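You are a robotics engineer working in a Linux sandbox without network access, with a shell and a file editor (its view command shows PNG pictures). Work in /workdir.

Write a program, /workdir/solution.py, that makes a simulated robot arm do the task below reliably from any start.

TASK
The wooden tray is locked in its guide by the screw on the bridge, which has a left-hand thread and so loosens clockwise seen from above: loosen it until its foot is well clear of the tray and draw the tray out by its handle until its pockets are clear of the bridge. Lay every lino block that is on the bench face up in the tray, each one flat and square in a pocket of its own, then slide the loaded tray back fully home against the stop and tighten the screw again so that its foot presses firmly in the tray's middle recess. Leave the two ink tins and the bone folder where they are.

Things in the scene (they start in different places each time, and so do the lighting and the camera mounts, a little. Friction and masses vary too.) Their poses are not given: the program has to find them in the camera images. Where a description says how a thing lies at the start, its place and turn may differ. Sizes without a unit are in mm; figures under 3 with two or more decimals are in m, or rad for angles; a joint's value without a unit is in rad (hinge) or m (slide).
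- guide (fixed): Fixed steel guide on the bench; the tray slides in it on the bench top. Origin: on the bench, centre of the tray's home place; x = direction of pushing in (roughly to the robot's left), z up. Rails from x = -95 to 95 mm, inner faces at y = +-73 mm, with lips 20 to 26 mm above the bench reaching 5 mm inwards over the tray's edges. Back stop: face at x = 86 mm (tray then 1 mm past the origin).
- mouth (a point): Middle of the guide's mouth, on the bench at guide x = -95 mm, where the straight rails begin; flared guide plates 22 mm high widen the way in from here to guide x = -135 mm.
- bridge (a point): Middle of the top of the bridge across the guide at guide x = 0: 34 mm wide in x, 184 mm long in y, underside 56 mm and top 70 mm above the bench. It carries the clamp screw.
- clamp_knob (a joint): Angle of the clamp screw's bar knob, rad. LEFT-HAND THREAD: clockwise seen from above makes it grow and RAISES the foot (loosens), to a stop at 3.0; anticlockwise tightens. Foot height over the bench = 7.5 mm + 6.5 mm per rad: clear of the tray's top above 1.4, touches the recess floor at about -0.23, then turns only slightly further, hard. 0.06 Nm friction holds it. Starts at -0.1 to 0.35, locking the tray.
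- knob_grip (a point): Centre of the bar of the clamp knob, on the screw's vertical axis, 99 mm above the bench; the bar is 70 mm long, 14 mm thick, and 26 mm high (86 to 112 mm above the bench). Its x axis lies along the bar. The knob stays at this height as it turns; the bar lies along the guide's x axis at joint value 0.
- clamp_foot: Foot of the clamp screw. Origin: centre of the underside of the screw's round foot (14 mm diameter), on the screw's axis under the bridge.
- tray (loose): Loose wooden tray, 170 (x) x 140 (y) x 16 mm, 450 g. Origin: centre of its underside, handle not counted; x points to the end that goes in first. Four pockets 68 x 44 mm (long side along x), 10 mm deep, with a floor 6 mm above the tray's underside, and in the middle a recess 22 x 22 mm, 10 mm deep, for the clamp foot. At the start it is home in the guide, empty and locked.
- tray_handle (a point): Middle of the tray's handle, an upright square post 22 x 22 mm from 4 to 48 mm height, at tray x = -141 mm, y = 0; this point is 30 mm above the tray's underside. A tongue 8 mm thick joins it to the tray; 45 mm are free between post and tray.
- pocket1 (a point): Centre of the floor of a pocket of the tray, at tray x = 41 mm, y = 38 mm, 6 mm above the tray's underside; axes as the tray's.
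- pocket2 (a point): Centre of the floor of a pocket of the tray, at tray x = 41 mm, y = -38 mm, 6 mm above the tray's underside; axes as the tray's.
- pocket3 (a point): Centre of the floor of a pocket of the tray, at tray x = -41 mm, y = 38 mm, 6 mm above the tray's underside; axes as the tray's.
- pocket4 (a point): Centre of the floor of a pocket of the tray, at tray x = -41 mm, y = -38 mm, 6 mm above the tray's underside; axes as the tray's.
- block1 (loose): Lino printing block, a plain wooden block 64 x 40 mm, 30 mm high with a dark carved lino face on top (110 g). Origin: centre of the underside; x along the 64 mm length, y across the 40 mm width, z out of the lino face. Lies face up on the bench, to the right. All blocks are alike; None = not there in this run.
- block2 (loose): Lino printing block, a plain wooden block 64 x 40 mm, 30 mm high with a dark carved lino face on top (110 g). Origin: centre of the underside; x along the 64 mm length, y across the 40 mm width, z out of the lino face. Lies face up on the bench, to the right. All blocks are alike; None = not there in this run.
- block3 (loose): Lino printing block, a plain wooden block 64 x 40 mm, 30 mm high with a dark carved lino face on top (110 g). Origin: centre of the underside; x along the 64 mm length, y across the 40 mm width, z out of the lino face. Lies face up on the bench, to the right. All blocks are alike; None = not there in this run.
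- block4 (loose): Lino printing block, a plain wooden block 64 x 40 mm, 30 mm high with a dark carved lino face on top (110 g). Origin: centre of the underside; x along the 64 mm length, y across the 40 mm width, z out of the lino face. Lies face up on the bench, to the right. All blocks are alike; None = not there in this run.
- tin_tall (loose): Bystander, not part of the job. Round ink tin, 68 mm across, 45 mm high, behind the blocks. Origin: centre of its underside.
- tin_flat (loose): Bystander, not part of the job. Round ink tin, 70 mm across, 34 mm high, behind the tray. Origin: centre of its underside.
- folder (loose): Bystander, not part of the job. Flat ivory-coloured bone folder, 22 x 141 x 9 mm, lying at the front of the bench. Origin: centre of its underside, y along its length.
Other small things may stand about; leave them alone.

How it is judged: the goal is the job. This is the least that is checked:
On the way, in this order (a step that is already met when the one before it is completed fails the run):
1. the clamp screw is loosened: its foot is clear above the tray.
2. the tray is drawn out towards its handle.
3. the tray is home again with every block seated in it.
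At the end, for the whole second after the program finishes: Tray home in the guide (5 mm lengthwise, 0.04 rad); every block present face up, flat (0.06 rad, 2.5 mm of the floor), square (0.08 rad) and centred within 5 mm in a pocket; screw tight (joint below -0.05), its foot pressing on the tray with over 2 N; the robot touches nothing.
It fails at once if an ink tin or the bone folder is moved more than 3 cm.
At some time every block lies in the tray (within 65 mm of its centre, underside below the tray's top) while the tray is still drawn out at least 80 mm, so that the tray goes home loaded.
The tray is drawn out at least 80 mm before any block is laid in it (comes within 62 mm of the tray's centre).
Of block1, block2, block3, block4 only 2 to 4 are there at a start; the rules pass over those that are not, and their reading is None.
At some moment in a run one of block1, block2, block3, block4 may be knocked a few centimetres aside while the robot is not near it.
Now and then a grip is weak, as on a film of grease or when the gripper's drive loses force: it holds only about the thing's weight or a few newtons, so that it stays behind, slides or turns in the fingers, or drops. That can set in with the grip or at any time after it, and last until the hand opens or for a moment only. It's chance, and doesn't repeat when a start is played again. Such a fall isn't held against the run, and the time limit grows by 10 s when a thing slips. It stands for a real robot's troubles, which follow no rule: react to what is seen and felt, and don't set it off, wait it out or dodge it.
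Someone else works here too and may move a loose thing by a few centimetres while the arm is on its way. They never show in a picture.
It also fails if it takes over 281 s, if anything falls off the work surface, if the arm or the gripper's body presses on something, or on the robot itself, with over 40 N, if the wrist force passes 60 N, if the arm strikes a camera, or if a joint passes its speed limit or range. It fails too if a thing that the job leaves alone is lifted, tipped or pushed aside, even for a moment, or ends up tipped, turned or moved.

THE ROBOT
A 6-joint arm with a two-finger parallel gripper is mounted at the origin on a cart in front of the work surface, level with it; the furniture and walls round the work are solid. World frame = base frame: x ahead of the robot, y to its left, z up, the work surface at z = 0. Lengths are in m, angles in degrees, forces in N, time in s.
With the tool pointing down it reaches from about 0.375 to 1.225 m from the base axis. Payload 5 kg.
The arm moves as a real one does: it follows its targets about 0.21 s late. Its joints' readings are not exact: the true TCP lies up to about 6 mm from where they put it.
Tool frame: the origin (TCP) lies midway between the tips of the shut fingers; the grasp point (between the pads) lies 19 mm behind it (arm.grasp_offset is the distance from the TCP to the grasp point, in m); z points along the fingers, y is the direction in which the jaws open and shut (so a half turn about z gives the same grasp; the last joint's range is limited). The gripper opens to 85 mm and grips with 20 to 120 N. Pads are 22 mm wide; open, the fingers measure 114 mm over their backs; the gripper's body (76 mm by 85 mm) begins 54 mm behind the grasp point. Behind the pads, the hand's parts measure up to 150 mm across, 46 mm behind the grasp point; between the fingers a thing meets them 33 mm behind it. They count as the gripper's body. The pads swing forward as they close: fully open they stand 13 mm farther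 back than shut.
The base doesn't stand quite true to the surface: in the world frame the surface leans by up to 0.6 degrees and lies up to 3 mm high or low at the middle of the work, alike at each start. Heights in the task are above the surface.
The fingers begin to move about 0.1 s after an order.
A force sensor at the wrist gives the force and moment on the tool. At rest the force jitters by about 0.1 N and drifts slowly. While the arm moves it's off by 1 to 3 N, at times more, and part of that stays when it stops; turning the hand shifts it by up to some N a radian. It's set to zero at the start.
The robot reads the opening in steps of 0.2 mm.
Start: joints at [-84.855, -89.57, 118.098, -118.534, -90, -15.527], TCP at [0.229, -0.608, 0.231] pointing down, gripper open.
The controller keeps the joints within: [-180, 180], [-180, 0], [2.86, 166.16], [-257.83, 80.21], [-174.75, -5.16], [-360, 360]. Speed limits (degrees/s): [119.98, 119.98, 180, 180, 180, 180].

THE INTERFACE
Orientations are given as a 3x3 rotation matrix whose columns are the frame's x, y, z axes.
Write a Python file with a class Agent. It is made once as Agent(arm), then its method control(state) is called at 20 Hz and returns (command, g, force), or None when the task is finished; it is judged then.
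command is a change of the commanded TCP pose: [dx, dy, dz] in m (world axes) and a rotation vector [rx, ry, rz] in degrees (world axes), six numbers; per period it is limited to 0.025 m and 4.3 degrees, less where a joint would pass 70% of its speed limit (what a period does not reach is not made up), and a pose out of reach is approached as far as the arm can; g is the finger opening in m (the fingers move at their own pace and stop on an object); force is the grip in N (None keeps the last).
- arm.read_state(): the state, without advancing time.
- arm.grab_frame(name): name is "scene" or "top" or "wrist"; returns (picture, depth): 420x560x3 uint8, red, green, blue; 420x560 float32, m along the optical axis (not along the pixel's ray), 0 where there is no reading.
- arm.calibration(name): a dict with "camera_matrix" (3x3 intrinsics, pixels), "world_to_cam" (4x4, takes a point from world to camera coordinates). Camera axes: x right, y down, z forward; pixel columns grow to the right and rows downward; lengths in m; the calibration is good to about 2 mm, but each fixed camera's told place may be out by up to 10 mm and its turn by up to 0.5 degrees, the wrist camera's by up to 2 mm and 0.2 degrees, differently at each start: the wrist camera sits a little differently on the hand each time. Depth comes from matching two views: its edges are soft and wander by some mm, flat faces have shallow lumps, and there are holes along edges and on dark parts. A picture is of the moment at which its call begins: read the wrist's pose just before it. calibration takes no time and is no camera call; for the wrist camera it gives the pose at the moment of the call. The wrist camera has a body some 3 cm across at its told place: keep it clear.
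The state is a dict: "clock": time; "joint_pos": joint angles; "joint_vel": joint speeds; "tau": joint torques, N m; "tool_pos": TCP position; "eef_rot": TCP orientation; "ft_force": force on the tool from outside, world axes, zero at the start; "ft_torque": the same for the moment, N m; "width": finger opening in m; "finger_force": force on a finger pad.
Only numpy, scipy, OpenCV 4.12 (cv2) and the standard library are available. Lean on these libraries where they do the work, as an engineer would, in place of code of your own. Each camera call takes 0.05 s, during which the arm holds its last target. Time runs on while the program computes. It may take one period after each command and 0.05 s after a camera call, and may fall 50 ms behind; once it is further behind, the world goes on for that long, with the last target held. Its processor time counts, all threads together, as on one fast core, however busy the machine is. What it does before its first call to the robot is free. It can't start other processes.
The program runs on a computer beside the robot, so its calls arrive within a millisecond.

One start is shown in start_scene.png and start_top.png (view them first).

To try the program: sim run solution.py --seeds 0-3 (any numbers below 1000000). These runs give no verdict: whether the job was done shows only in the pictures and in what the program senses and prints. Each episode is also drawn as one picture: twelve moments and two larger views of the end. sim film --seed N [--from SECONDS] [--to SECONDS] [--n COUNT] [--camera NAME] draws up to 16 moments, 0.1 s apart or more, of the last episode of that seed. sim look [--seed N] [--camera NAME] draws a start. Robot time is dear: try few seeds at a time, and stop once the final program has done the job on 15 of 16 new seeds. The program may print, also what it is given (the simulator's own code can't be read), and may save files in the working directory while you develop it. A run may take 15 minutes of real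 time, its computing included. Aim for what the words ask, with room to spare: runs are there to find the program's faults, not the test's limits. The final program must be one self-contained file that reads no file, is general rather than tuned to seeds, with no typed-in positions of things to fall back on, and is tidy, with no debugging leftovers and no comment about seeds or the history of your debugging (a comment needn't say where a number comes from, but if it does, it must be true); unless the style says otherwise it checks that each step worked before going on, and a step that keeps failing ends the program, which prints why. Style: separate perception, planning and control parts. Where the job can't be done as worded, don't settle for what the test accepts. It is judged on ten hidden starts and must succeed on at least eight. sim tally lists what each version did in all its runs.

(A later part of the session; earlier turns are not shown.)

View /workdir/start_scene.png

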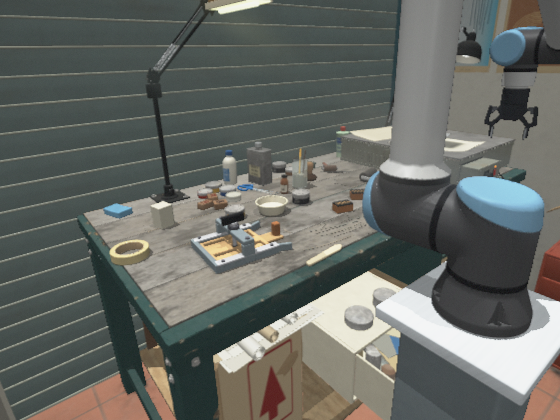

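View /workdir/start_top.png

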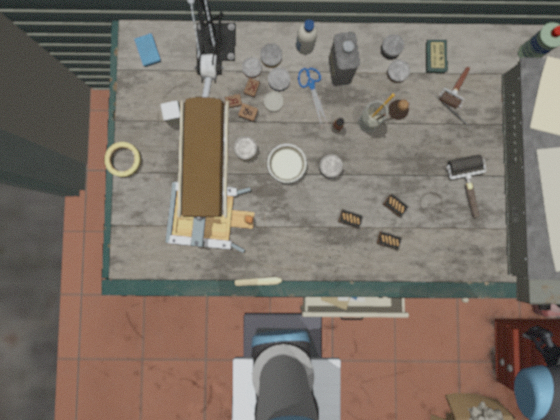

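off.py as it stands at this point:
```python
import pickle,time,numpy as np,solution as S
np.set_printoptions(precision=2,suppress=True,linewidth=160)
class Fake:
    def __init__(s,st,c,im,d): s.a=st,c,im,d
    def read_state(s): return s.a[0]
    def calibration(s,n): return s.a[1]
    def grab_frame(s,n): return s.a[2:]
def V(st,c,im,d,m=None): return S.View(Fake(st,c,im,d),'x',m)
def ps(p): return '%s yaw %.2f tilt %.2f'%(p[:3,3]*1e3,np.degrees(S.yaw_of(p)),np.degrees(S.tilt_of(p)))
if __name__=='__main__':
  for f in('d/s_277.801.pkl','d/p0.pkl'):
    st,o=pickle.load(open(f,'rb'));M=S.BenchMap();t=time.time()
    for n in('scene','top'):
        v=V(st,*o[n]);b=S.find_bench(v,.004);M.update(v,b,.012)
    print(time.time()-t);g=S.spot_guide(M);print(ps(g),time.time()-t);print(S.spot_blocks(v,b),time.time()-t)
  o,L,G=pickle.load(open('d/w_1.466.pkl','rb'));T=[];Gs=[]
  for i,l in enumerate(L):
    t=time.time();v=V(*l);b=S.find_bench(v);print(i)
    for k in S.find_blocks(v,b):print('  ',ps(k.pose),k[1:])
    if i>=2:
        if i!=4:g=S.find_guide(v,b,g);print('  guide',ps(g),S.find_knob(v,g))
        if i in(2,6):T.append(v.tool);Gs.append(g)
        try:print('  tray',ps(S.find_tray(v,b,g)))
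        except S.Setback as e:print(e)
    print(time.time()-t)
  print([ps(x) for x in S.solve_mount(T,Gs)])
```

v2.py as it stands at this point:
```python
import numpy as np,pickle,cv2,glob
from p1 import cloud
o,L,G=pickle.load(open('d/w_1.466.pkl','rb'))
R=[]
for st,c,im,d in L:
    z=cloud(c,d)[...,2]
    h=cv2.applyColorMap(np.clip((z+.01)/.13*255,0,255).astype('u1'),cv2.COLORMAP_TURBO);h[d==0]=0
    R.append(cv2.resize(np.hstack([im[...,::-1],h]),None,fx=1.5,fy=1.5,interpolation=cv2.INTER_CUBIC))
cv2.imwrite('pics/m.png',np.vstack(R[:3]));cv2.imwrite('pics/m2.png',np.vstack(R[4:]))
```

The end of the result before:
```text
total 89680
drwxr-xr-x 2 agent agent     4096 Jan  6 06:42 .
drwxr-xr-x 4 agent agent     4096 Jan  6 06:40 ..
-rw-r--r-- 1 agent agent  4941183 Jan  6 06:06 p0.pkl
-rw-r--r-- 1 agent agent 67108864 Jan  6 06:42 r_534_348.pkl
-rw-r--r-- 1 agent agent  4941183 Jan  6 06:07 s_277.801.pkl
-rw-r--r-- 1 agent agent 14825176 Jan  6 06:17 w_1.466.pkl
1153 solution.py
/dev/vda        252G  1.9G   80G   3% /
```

```bash
cd /workdir; cat solution.py devtail.py > dev.py; time sim run dev.py --seeds 1-3
```

```text
seed 1: ran (134.37 s, 3.73 s of it while the program computed)
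  peaks (forces smoothed over 0.04 s; joint_speed as a share of its limit): {'wrist_N': 46.85, 'joint_speed': 0.55}; upsets: ['block3 knocked at 41.4 s']
  printed:
    [ 19.2 s] screw loosened to 2.44 rad
       v7 tray [-1.18 -0.18 -0.22] [0.01 0.06 0.07]
       v9 tray [-1.41  0.27 -0.66] [0.03 0.11 0.25]
       v10 tray [-127.9     0.33   -0.59] [ 0.07  0.16 -0.05]
    [ 33.7 s] tray drawn out 128 mm
       v14 held [-0.37  0.23 -0.33] [ 0.06 -0.01  0.07]
       v15 held [-0.39  0.24 -0.33] [-0.1  -0.03 -0.21]
       v15 tray [-127.98    0.7    -0.81] [ 0.08  0.22 -0.1 ]
       48.5 touch True 9.5 of 16.0 [-8.35 -3.07 22.64]
       v16 tray [-128.04    0.35   -0.59] [ 0.07  0.17 -0.06]
    [ 51.3 s] 1 of 4 blocks seated
       v20 held [-0.38  0.44 -0.39] [-0.13  0.03  0.32]
       v21 held [-0.36  0.37 -0.43] [-0.19 -0.05  0.18]
       v21 tray [-128.02    0.6    -0.78] [ 0.08  0.2  -0.03]
       66.8 touch True 9.8 of 16.0 [-0.58  0.2   9.21]
       v22 tray [-128.14    0.44   -0.64] [0.06 0.18 0.04]
    [ 69.5 s] 2 of 4 blocks seated
       v26 held [-0.18  0.43 -0.33] [-0.03 -0.01 -0.58]
       v27 held [-0.25  0.42 -0.31] [-0.15  0.06 -0.78]
       v27 tray [-127.99    0.68   -0.81] [ 0.08  0.22 -0.06]
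       86.0 touch True 12.1 of 16.0 [-5.96 -0.88 21.21]
       v28 tray [-127.97    0.36   -0.63] [0.07 0.16 0.04]
    [ 88.7 s] load a block: the block is not seated in its pocket
       v29 tray [-127.99    0.2    -0.61] [ 0.06  0.16 -0.12]
       100.0 touch True 8.2 of 11.0 [-4.37  1.92 21.41]
       v34 tray [-127.94    0.33   -0.63] [0.08 0.17 0.1 ]
    [109.1 s] load a block: the block is no longer where it was seen
       v38 tray [-128.11    0.1    -0.63] [ 0.06  0.17 -0.05]
    [115.0 s] load a block: the block is no longer where it was seen
       v42 tray [-127.99    0.13   -0.63] [ 0.06  0.17 -0.06]
    [120.9 s] load a block: the block is no longer where it was seen
       v46 tray [-128.25    0.18   -0.64] [ 0.07  0.17 -0.03]
    [126.9 s] load a block: the block is no longer where it was seen
       v50 tray [-128.03    0.17   -0.6 ] [ 0.07  0.16 -0.04]
    [132.8 s] load a block: the block is no longer where it was seen
    [132.8 s] stopped: could not load a block in 6 tries: the block is no longer where it was seen
    d/r_534_395.pkl
seed 2: ran (132.02 s, 2.27 s of it while the program computed)
  peaks (forces smoothed over 0.04 s; joint_speed as a share of its limit): {'wrist_N': 43.44, 'joint_speed': 0.46}; upsets: ['block1 was moved 19 mm at 38.8 s', 'block4 knocked at 68.3 s']
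  printed:
    [ 18.8 s] screw loosened to 2.45 rad
       v7 tray [-0.97  0.53 -0.21] [0.01 0.07 0.06]
       v9 tray [-1.58  0.41 -1.17] [-0.16  0.28  0.11]
       v10 tray [-127.86   -0.05   -0.44] [-0.01  0.27 -0.22]
    [ 33.4 s] tray drawn out 128 mm
       v14 held [-0.59  0.23 -0.5 ] [-0.16  0.02 -0.37]
       v15 held [-0.52  0.35 -0.48] [ 0.01 -0.12 -0.6 ]
       v15 tray [-127.9     0.24   -0.8 ] [-0.09  0.3  -0.  ]
       47.9 touch True 9.6 of 16.0 [-6.   -0.94 16.4 ]
       v16 tray [-128.     -0.12   -0.44] [-0.01  0.28 -0.2 ]
    [ 50.6 s] 1 of 4 blocks seated
       v20 held [-0.29  0.44 -3.73] [ 0.06 -0.64 -1.25]
       v21 held [-0.53  0.19 -3.72] [-0.14 -0.63 -0.61]
       v21 tray [-127.84    0.1    -0.82] [-0.09  0.31 -0.15]
       65.1 touch True 12.6 of 16.0 [-4.29 -0.9  16.2 ]
       v22 tray [-128.06   -0.13   -0.43] [-0.01  0.28 -0.04]
    [ 67.9 s] 2 of 4 blocks seated
       v26 held [-0.63  0.2  -0.49] [ 0.04 -0.01 -0.5 ]
       v27 held [-0.47  0.3  -0.5 ] [ 0.02  0.04 -0.46]
       v27 tray [-127.65    0.7    -0.83] [-0.08  0.31  0.29]
       82.7 touch True 12.8 of 16.0 [-9.05 -0.07 30.3 ]
       v28 tray [-127.63    0.31   -0.46] [-0.01  0.28  0.28]
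    [ 85.4 s] 3 of 4 blocks seated
       v32 held [-0.47  0.04 -0.51] [-0.11  0.07 -0.04]
       v33 held [-0.64  0.32 -0.49] [ 0.06  0.02 -0.6 ]
       v33 tray [-127.58    0.56   -0.81] [-0.09  0.3   0.32]
       100.8 touch True 13.2 of 16.0 [-6.46  0.09 22.96]
       v34 tray [-127.4     0.46   -0.43] [-0.02  0.28  0.22]
    [103.5 s] 4 of 4 blocks seated
       v35 tray [-127.6     0.5    -0.43] [-0.02  0.27  0.32]
       v36 tray [-128.18    0.72   -0.72] [-0.06  0.14  0.85]
       113.2 touch True 4.8 of 12.0 [ -2.64 -20.91   1.5 ]
       v37 tray [ 0.33 -0.07 -0.21] [0.   0.06 0.02]
    [116.6 s] tray home, 0.7 mm from the stop as seen
    [130.6 s] screw tightened with 0.47 Nm, stays at -0.25 rad
    [130.6 s] job done
    d/r_564_276.pkl
seed 3: ran (98.37 s, 1.77 s of it while the program computed)
  peaks (forces smoothed over 0.04 s; joint_speed as a share of its limit): {'wrist_N': 26.42, 'joint_speed': 0.45}; upsets: ['block2 was moved 25 mm at 2.1 s', 'block4 knocked at 34.5 s']
  printed:
    [ 18.7 s] screw loosened to 2.44 rad
       v7 tray [-1.28 -0.33 -0.24] [-0.01  0.05  0.05]
       v9 tray [-2.05  0.55 -1.35] [0.01 0.17 0.55]
       v10 tray [-127.98    0.14   -0.57] [ 0.01  0.24 -0.02]
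    [ 33.4 s] tray drawn out 128 mm
       v14 held [-0.17  0.45 -0.92] [-0.09 -0.14 -0.46]
       v15 held [-0.05  0.34 -0.91] [-0.05 -0.08 -0.02]
       v15 tray [-127.54    0.62   -1.56] [-0.04  0.37  0.1 ]
       47.5 touch True 12.4 of 16.0 [-6.48 -2.21 17.7 ]
       v16 tray [-127.84    0.12   -0.55] [-0.    0.24 -0.03]
    [ 50.3 s] 1 of 2 blocks seated
       v20 held [-0.4   0.75 -0.92] [-0.03  0.06 -1.15]
       v21 held [-0.4   0.36 -0.91] [ 0.08  0.05 -0.74]
       v21 tray [-127.56    0.47   -1.57] [-0.04  0.37  0.07]
       66.6 touch True 13.0 of 16.0 [-11.12  -2.53  21.45]
       v22 tray [-127.78    0.17   -0.61] [-0.    0.25 -0.1 ]
    [ 69.3 s] 2 of 2 blocks seated
       v24 tray [-127.7     0.14   -0.59] [-0.01  0.25 -0.03]
       v25 tray [-128.64    1.03   -1.97] [-0.11  0.4   0.36]
       79.4 touch True 5.0 of 12.0 [  1.21 -23.7    0.73]
       v26 tray [ 0.59 -0.53 -0.24] [-0.01  0.03  0.03]
    [ 82.8 s] tray home, 0.4 mm from the stop as seen
    [ 96.9 s] screw tightened with 0.53 Nm, stays at -0.25 rad
    [ 96.9 s] job done
    d/r_503_348.pkl
seed 1 drawn, picture: /workdir/pics/film_14_1.png
seed 2 drawn, picture: /workdir/pics/film_14_2.png
seed 3 drawn, picture: /workdir/pics/film_14_3.png
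3 run

real	1m37.587s
user	0m0.025s
sys	0m0.004s
```

```bash
cd /workdir; cat > tr.py <<'E'
import sys,pickle,numpy as np,cv2
L=pickle.load(open(sys.argv[1],'rb'))[0]
np.set_printoptions(precision=2,suppress=True,linewidth=170)
if len(sys.argv)>2:
    for st,T,n in L:
        if float(sys.argv[2])<=st['clock']<=float(sys.argv[3]):print('%.2f'%st['clock'],st['tool_pos']*1e3,'%.2f'%(T[2,3]*1e3),st['ft_force'],st['ft_torque'],'%.1f %.1f'%(st['width']*1e3,st['finger_force']),n[-4:-1])
else:
    t=np.array([l[0]['clock'] for l in L]);W=1900;R=[]
    for k,lo,hi in(('ft_force',-40,50),('ft_torque',-1,1),('width',0,.09),('finger_force',0,100)):
        im=np.full((260,W,3),255,'u1');y=np.array([l[0][k] for l in L]).reshape(len(t),-1)
        for s in range(0,int(t[-1]),10):x=int(s/t[-1]*W);cv2.line(im,(x,0),(x,260),(220,)*3);cv2.putText(im,str(s),(x,255),0,.4,0)
        for j in range(y.shape[1]):cv2.polylines(im,[np.c_[t/t[-1]*W,260*(hi-y[:,j])/(hi-lo)].astype('i4')],False,[(0,0,255),(0,160,0),(255,0,0)][j])
        cv2.putText(im,f'{k} {lo}..{hi}',(5,15),0,.5,0);im[-1]=0;R.append(im)
    cv2.imwrite('pics/t.png',np.vstack(R))
E
cat > vw.py <<'E'
import sys,cv2
from off import *
f=sys.argv[1];_,n,m,g,H=pickle.load(open(f,'rb'));R=[]
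for i in sys.argv[2:]:
    l=pickle.load(open(f+'.'+i,'rb'));v=V(*l,m);b=S.find_bench(v);print(i,l[0]['clock']);im=l[2][...,::-1].copy()
    try:t=S.find_tray(v,b,g)
    except S.Setback as e:t=np.eye(4);print(e)
    for k in S.find_blocks(v,b):
        print('  ',ps(S.inv(t)@k.pose),k[1:]);c=np.array([[a*k.size[0]/2,e*k.size[1]/2,0,1] for a,e in((1,1),(1,-1),(-1,-1),(-1,1))])
        p=(l[1]['world_to_cam']@v.tool@S.inv(m)@S.inv(v.tool)@k.pose@c.T)[:3];p=l[1]['camera_matrix']@p;cv2.polylines(im,[(p[:2]/p[2]).T.round().astype('i4')],True,(0,255,0))
    h=cv2.applyColorMap(np.clip((S.to_frame(b,v.points)[...,2]+.01)/.1*255,0,255).astype('u1'),cv2.COLORMAP_TURBO);h[l[3]==0]=0;R.append(np.vstack([im,h]))
cv2.imwrite('pics/m.png',np.hstack(R))
E
python3 vw.py d/r_534_395.pkl 27 28 33 35; python3 tr.py d/r_564_276.pkl; python3 tr.py d/r_564_276.pkl 82.3 83.6;python3 tr.py d/r_564_276.pkl 55.7 58
```

View /workdir/pics/m.png

View /workdir/pics/t.png

```text
27 81.55
28 88.65
   [-40.74  36.67  36.79] yaw -0.70 tilt 0.29 ((0.064, 0.04, 0.03), np.False_)
   [ 39.18 -39.2   36.86] yaw 0.49 tilt 0.30 ((0.064, 0.04, 0.03), np.True_)
   [39.48 37.07 36.86] yaw -0.41 tilt 0.21 ((0.064, 0.04, 0.03), np.True_)
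33 103.3583
the tray's handle is not in view
   [547.87 -55.59  30.46] yaw 173.67 tilt 0.48 ((0.064, 0.04, 0.03), np.True_)
35 106.8583
the tray's handle is not in view
   [587.14 316.26  41.24] yaw 99.22 tilt 1.01 ((0.064, 0.04, 0.03), np.True_)
   [512.31 303.02  40.15] yaw 100.45 tilt 1.08 ((0.064, 0.04, 0.03), np.False_)
82.31 [497.42 115.27  21.38] 19.68 [-0.11 -0.36 -1.04] [-0.01 -0.02  0.02] 38.7 61.1 ['_touch', 'touch', 'follow']
82.36 [497.42 115.27  21.03] 19.34 [-0.12 -0.48 -1.04] [-0.   -0.01 -0.  ] 38.7 61.1 ['_touch', 'touch', 'follow']
82.41 [497.43 115.27  20.68] 18.99 [-0.09 -0.33 -1.07] [-0.  0.  0.] 38.7 61.1 ['_touch', 'touch', 'follow']
82.46 [497.43 115.28  20.33] 18.64 [-0.35 -0.47 -1.08] [ 0.02 -0.01  0.  ] 38.7 61.1 ['_touch', 'touch', 'follow']
82.51 [497.43 115.27  19.98] 18.29 [-0.48 -0.5  -1.16] [ 0.   -0.01  0.  ] 38.7 61.1 ['_touch', 'touch', 'follow']
82.56 [497.44 115.27  19.64] 17.94 [-0.25 -0.35 -1.34] [0.01 0.   0.03] 38.7 61.1 ['_touch', 'touch', 'follow']
82.61 [497.45 115.27  19.29] 17.60 [-0.85 -1.05  2.82] [-0.1   0.28  0.04] 38.7 61.5 ['_touch', 'touch', 'follow']
82.66 [497.72 115.24  19.17] 19.17 [-5.63 -0.44 18.91] [0.2  1.83 0.04] 38.7 63.6 ['touch', 'follow', 'halt']
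82.71 [498.04 115.22  19.11] 19.17 [-8.79 -0.24 29.11] [0.28 2.84 0.05] 38.7 64.8 ['release', 'set_fingers', 'wait']
82.76 [498.31 115.19  19.11] 19.17 [-8.57 -0.09 28.75] [0.34 2.86 0.03] 38.7 64.8 ['release', 'set_fingers', 'wait']
82.81 [498.33 115.2   19.19] 19.17 [-3.85 -0.16 16.76] [0.25 1.35 0.02] 38.7 63.5 ['release', 'set_fingers', 'wait']
82.86 [497.94 115.23  19.  ] 19.17 [-0.33 -0.17 -0.19] [-0.01  0.02  0.02] 42.5 0.0 ['release', 'set_fingers', 'wait']
82.91 [497.73 115.25  18.95] 19.17 [-0.27 -0.   -0.34] [ 0.01  0.   -0.01] 42.7 0.0 ['insert', 'release', 'set_fingers']
82.96 [497.7  115.25  19.  ] 19.17 [-0.23 -0.03 -0.17] [-0. -0.  0.] 42.7 0.0 ['insert', 'release', 'set_fingers']
83.01 [497.7  115.24  19.06] 19.17 [ 0.01 -0.24 -0.21] [0. 0. 0.] 42.7 0.0 ['insert', 'release', 'set_fingers']
83.06 [497.71 115.24  19.1 ] 19.17 [-0.25 -0.24 -0.04] [-0. -0. -0.] 42.7 0.0 ['insert', 'release', 'set_fingers']
83.11 [497.71 115.25  19.12] 20.03 [-0.12 -0.09 -0.1 ] [-0.   -0.    0.01] 42.7 0.0 ['insert', 'move', 'follow']
83.16 [497.71 115.25  19.14] 22.32 [-0.19 -0.13 -0.13] [ 0.01 -0.01  0.  ] 42.7 0.0 ['insert', 'move', 'follow']
83.21 [497.7  115.24  19.2 ] 25.65 [-0.18  0.02 -0.44] [-0.01 -0.01  0.01] 42.7 0.0 ['insert', 'move', 'follow']
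83.26 [497.64 115.24  19.5 ] 29.59 [-0.51  0.2  -0.75] [-0.   -0.01  0.01] 42.7 0.0 ['insert', 'move', 'follow']
83.31 [497.62 115.24  20.37] 33.74 [-0.22  0.16 -1.16] [0.01 0.   0.  ] 42.7 0.0 ['insert', 'move', 'follow']
83.36 [497.6  115.24  21.97] 37.69 [-0.03  0.63 -0.94] [-0.01  0.01 -0.01] 42.7 0.0 ['insert', 'move', 'follow']
83.41 [497.6  115.24  24.3 ] 41.01 [-0.25  0.2  -1.8 ] [-0.01  0.    0.01] 42.7 0.0 ['insert', 'move', 'follow']
83.46 [497.64 115.24  27.24] 43.31 [ 0.03 -0.69 -1.41] [-0.   -0.01 -0.  ] 42.7 0.0 ['insert', 'move', 'follow']
83.51 [497.69 115.23  30.54] 44.17 [0.92 0.31 0.21] [ 0.02  0.01 -0.01] 42.7 0.0 ['insert', 'move', 'follow']
83.56 [497.75 115.23  33.9 ] 45.35 [-0.19  0.4   0.32] [-0.01  0.   -0.01] 42.7 0.0 ['rise', 'move', 'follow']
55.71 [ 401.1  -177.82   25.53] 14.19 [-0.96 -0.01  0.06] [ 0.01  0.02 -0.01] 61.9 0.0 ['pick', 'move', 'follow']
55.76 [ 401.1  -177.82   23.28] 12.40 [-0.13 -0.05  0.5 ] [0. 0. 0.] 61.9 0.0 ['pick', 'move', 'follow']
55.81 [ 401.11 -177.8    20.99] 11.02 [-0.02 -0.17  0.46] [0.   0.01 0.01] 61.9 0.0 ['pick', 'move', 'follow']
55.86 [ 401.11 -177.8    18.75] 10.12 [-0.37  0.13  0.92] [-0.01  0.02 -0.02] 61.9 0.0 ['pick', 'move', 'follow']
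55.91 [ 401.1  -177.79   16.65] 9.80 [-0.52  0.26  0.48] [0.01 0.   0.  ] 61.9 0.0 ['pick', 'move', 'follow']
55.96 [ 401.09 -177.77   14.76] 9.80 [-0.83  0.22 -0.09] [-0.01  0.01  0.01] 61.9 0.0 ['move', 'settle', 'wait']
56.01 [ 401.08 -177.75   13.19] 9.80 [-0.81 -0.44 -0.35] [-0.01 -0.   -0.  ] 61.9 0.0 ['move', 'settle', 'wait']
56.06 [ 401.09 -177.75   12.05] 9.80 [-0.55 -0.38 -0.97] [ 0.   -0.    0.01] 61.9 0.0 ['move', 'settle', 'wait']
56.11 [ 401.07 -177.73   11.2 ] 9.80 [ 0.04 -0.55 -0.14] [ 0.   -0.01 -0.  ] 61.9 0.0 ['move', 'settle', 'wait']
56.16 [ 401.08 -177.73   10.66] 9.80 [ 0.08 -0.04  0.03] [-0.01 -0.01 -0.  ] 61.9 0.0 ['pick', 'move', 'settle']
56.21 [ 401.08 -177.73   10.32] 9.80 [-0.01  0.12 -0.19] [-0.    0.    0.01] 61.9 0.0 ['pick', 'move', 'settle']
56.26 [ 401.09 -177.74   10.12] 9.80 [ 0.04  0.03 -0.24] [ 0.    0.   -0.01] 61.9 0.0 ['pick', 'move', 'settle']
56.31 [ 401.1  -177.74    9.99] 9.80 [-0.27 -0.2  -0.21] [0.   0.01 0.  ] 61.9 0.0 ['pick', 'move', 'settle']
56.36 [ 401.1  -177.75    9.91] 9.80 [ 0.06 -0.2  -0.16] [-0.    0.01 -0.01] 61.9 0.0 ['pick', 'move', 'settle']
56.41 [ 401.11 -177.75    9.87] 9.80 [-0.09 -0.06 -0.15] [-0.02 -0.   -0.  ] 61.9 0.0 ['grip', 'set_fingers', 'wait']
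56.46 [ 401.11 -177.75    9.84] 9.80 [-0.    0.04 -0.18] [-0.   -0.02 -0.  ] 61.9 0.0 ['grip', 'set_fingers', 'wait']
56.51 [ 401.11 -177.76    9.83] 9.80 [-0.03 -0.01 -0.15] [ 0.02 -0.01  0.  ] 61.9 0.0 ['grip', 'set_fingers', 'wait']
56.56 [ 401.12 -177.76    9.82] 9.80 [-0.08 -0.01 -0.24] [-0.   -0.01 -0.  ] 56.2 0.0 ['grip', 'set_fingers', 'wait']
56.61 [ 401.11 -177.75    9.81] 9.80 [-0.06 -0.09 -0.14] [-0.02 -0.01  0.01] 48.8 0.0 ['pick', 'grip', 'set_fingers']
56.66 [ 401.12 -177.76    9.81] 9.80 [-0.1   0.01 -0.24] [ 0.01 -0.01 -0.  ] 41.4 0.0 ['pick', 'grip', 'set_fingers']
56.71 [ 401.41 -178.05   10.08] 9.80 [-0.68  0.61  5.17] [0.31 0.28 0.  ] 38.9 59.8 ['pick', 'grip', 'set_fingers']
56.76 [ 401.41 -178.04   10.07] 9.80 [-0.47  0.76  7.61] [0.35 0.15 0.03] 38.9 60.0 ['pick', 'grip', 'set_fingers']
56.81 [ 401.41 -178.04   10.07] 9.80 [-0.46  0.85  7.74] [0.33 0.14 0.03] 38.9 60.0 ['pick', 'grip', 'set_fingers']
56.86 [ 401.41 -178.04   10.07] 9.80 [-0.42  0.71  7.64] [0.34 0.15 0.01] 38.9 60.0 ['pick', 'grip', 'set_fingers']
56.91 [ 401.41 -178.04   10.07] 10.57 [-0.38  0.74  7.71] [0.34 0.16 0.  ] 38.9 60.0 ['pick', 'move', 'follow']
56.96 [ 401.4  -178.04   10.07] 12.72 [-0.42  0.63  7.75] [0.37 0.16 0.01] 38.9 60.0 ['pick', 'move', 'follow']
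57.01 [ 401.4  -178.03   10.11] 16.04 [ 0.76 -0.88  2.12] [-0.1  -0.22 -0.  ] 38.7 59.9 ['pick', 'move', 'follow']
57.06 [ 401.19 -177.84   10.24] 20.33 [-0.06 -0.42 -1.51] [ 0.02  0.04 -0.  ] 38.7 60.3 ['pick', 'move', 'follow']
57.11 [ 401.05 -177.7    10.94] 25.36 [ 0.27  0.02 -1.41] [ 0.01 -0.    0.01] 38.7 60.3 ['pick', 'move', 'follow']
57.16 [ 400.98 -177.64   12.46] 30.92 [-0.37 -0.25 -1.95] [ 0.02 -0.01  0.  ] 38.7 60.3 ['pick', 'move', 'follow']
57.21 [ 400.98 -177.63   14.87] 36.81 [-0.17 -0.23 -2.73] [ 0.01 -0.01  0.01] 38.7 60.3 ['pick', 'move', 'follow']
57.26 [ 400.99 -177.65   18.12] 42.80 [-0.26 -1.09 -1.73] [ 0.01 -0.   -0.01] 38.7 60.3 ['pick', 'move', 'follow']
57.31 [ 401.02 -177.68   22.14] 48.68 [ 0.85 -0.65 -2.05] [ 0.01 -0.01  0.03] 38.7 60.3 ['pick', 'move', 'follow']
57.36 [ 401.06 -177.72   26.78] 54.25 [ 1.12 -1.36 -0.9 ] [-0.02 -0.01  0.01] 38.7 60.3 ['pick', 'move', 'follow']
57.41 [ 401.12 -177.77   31.89] 59.28 [ 0.81 -0.46 -1.32] [-0.01 -0.    0.  ] 38.7 60.3 ['pick', 'move', 'follow']
57.46 [ 401.17 -177.82   37.29] 63.56 [ 0.85  0.47 -1.17] [-0.  0.  0.] 38.7 60.3 ['pick', 'move', 'follow']
57.51 [ 401.21 -177.86   42.78] 66.89 [-0.59  0.81  0.37] [-0.01 -0.01 -0.  ] 38.7 60.2 ['pick', 'move', 'follow']
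57.56 [ 401.24 -177.89   48.15] 69.04 [-0.11 -0.34 -0.18] [-0.    0.01  0.  ] 39.4 30.0 ['pick', 'move', 'follow']
57.61 [ 401.27 -177.91   53.21] 69.80 [ 0.25  0.16 -0.33] [ 0. -0.  0.] 39.8 9.1 ['pick', 'move', 'follow']
57.66 [ 401.28 -177.92   57.75] 69.80 [ 0.41 -0.8  -0.16] [0.01 0.03 0.01] 38.5 66.7 ['move', 'settle', 'wait']
57.71 [ 401.28 -177.92   61.53] 69.80 [-0.01  0.48 -0.74] [-0.   -0.01 -0.01] 38.5 66.3 ['move', 'settle', 'wait']
57.76 [ 401.28 -177.91   64.42] 69.80 [-0.62 -0.41 -0.06] [-0.   -0.01  0.  ] 38.5 66.3 ['move', 'settle', 'wait']
57.81 [ 401.26 -177.89   66.41] 69.80 [-0.43 -0.42 -0.16] [ 0.01  0.   -0.  ] 38.5 66.3 ['move', 'settle', 'wait']
57.86 [ 401.21 -177.84   67.69] 69.80 [-0.67 -0.13 -0.4 ] [-0.01 -0.   -0.01] 38.5 66.3 ['pick', 'move', 'settle']
57.91 [ 401.17 -177.8    68.49] 69.80 [-0.16 -0.61 -0.61] [-0.   -0.01 -0.02] 38.5 66.3 ['pick', 'move', 'settle']
57.96 [ 401.14 -177.77   68.98] 69.80 [-0.2  -0.22 -0.9 ] [ 0.    0.   -0.01] 38.5 66.3 ['pick', 'move', 'settle']
```

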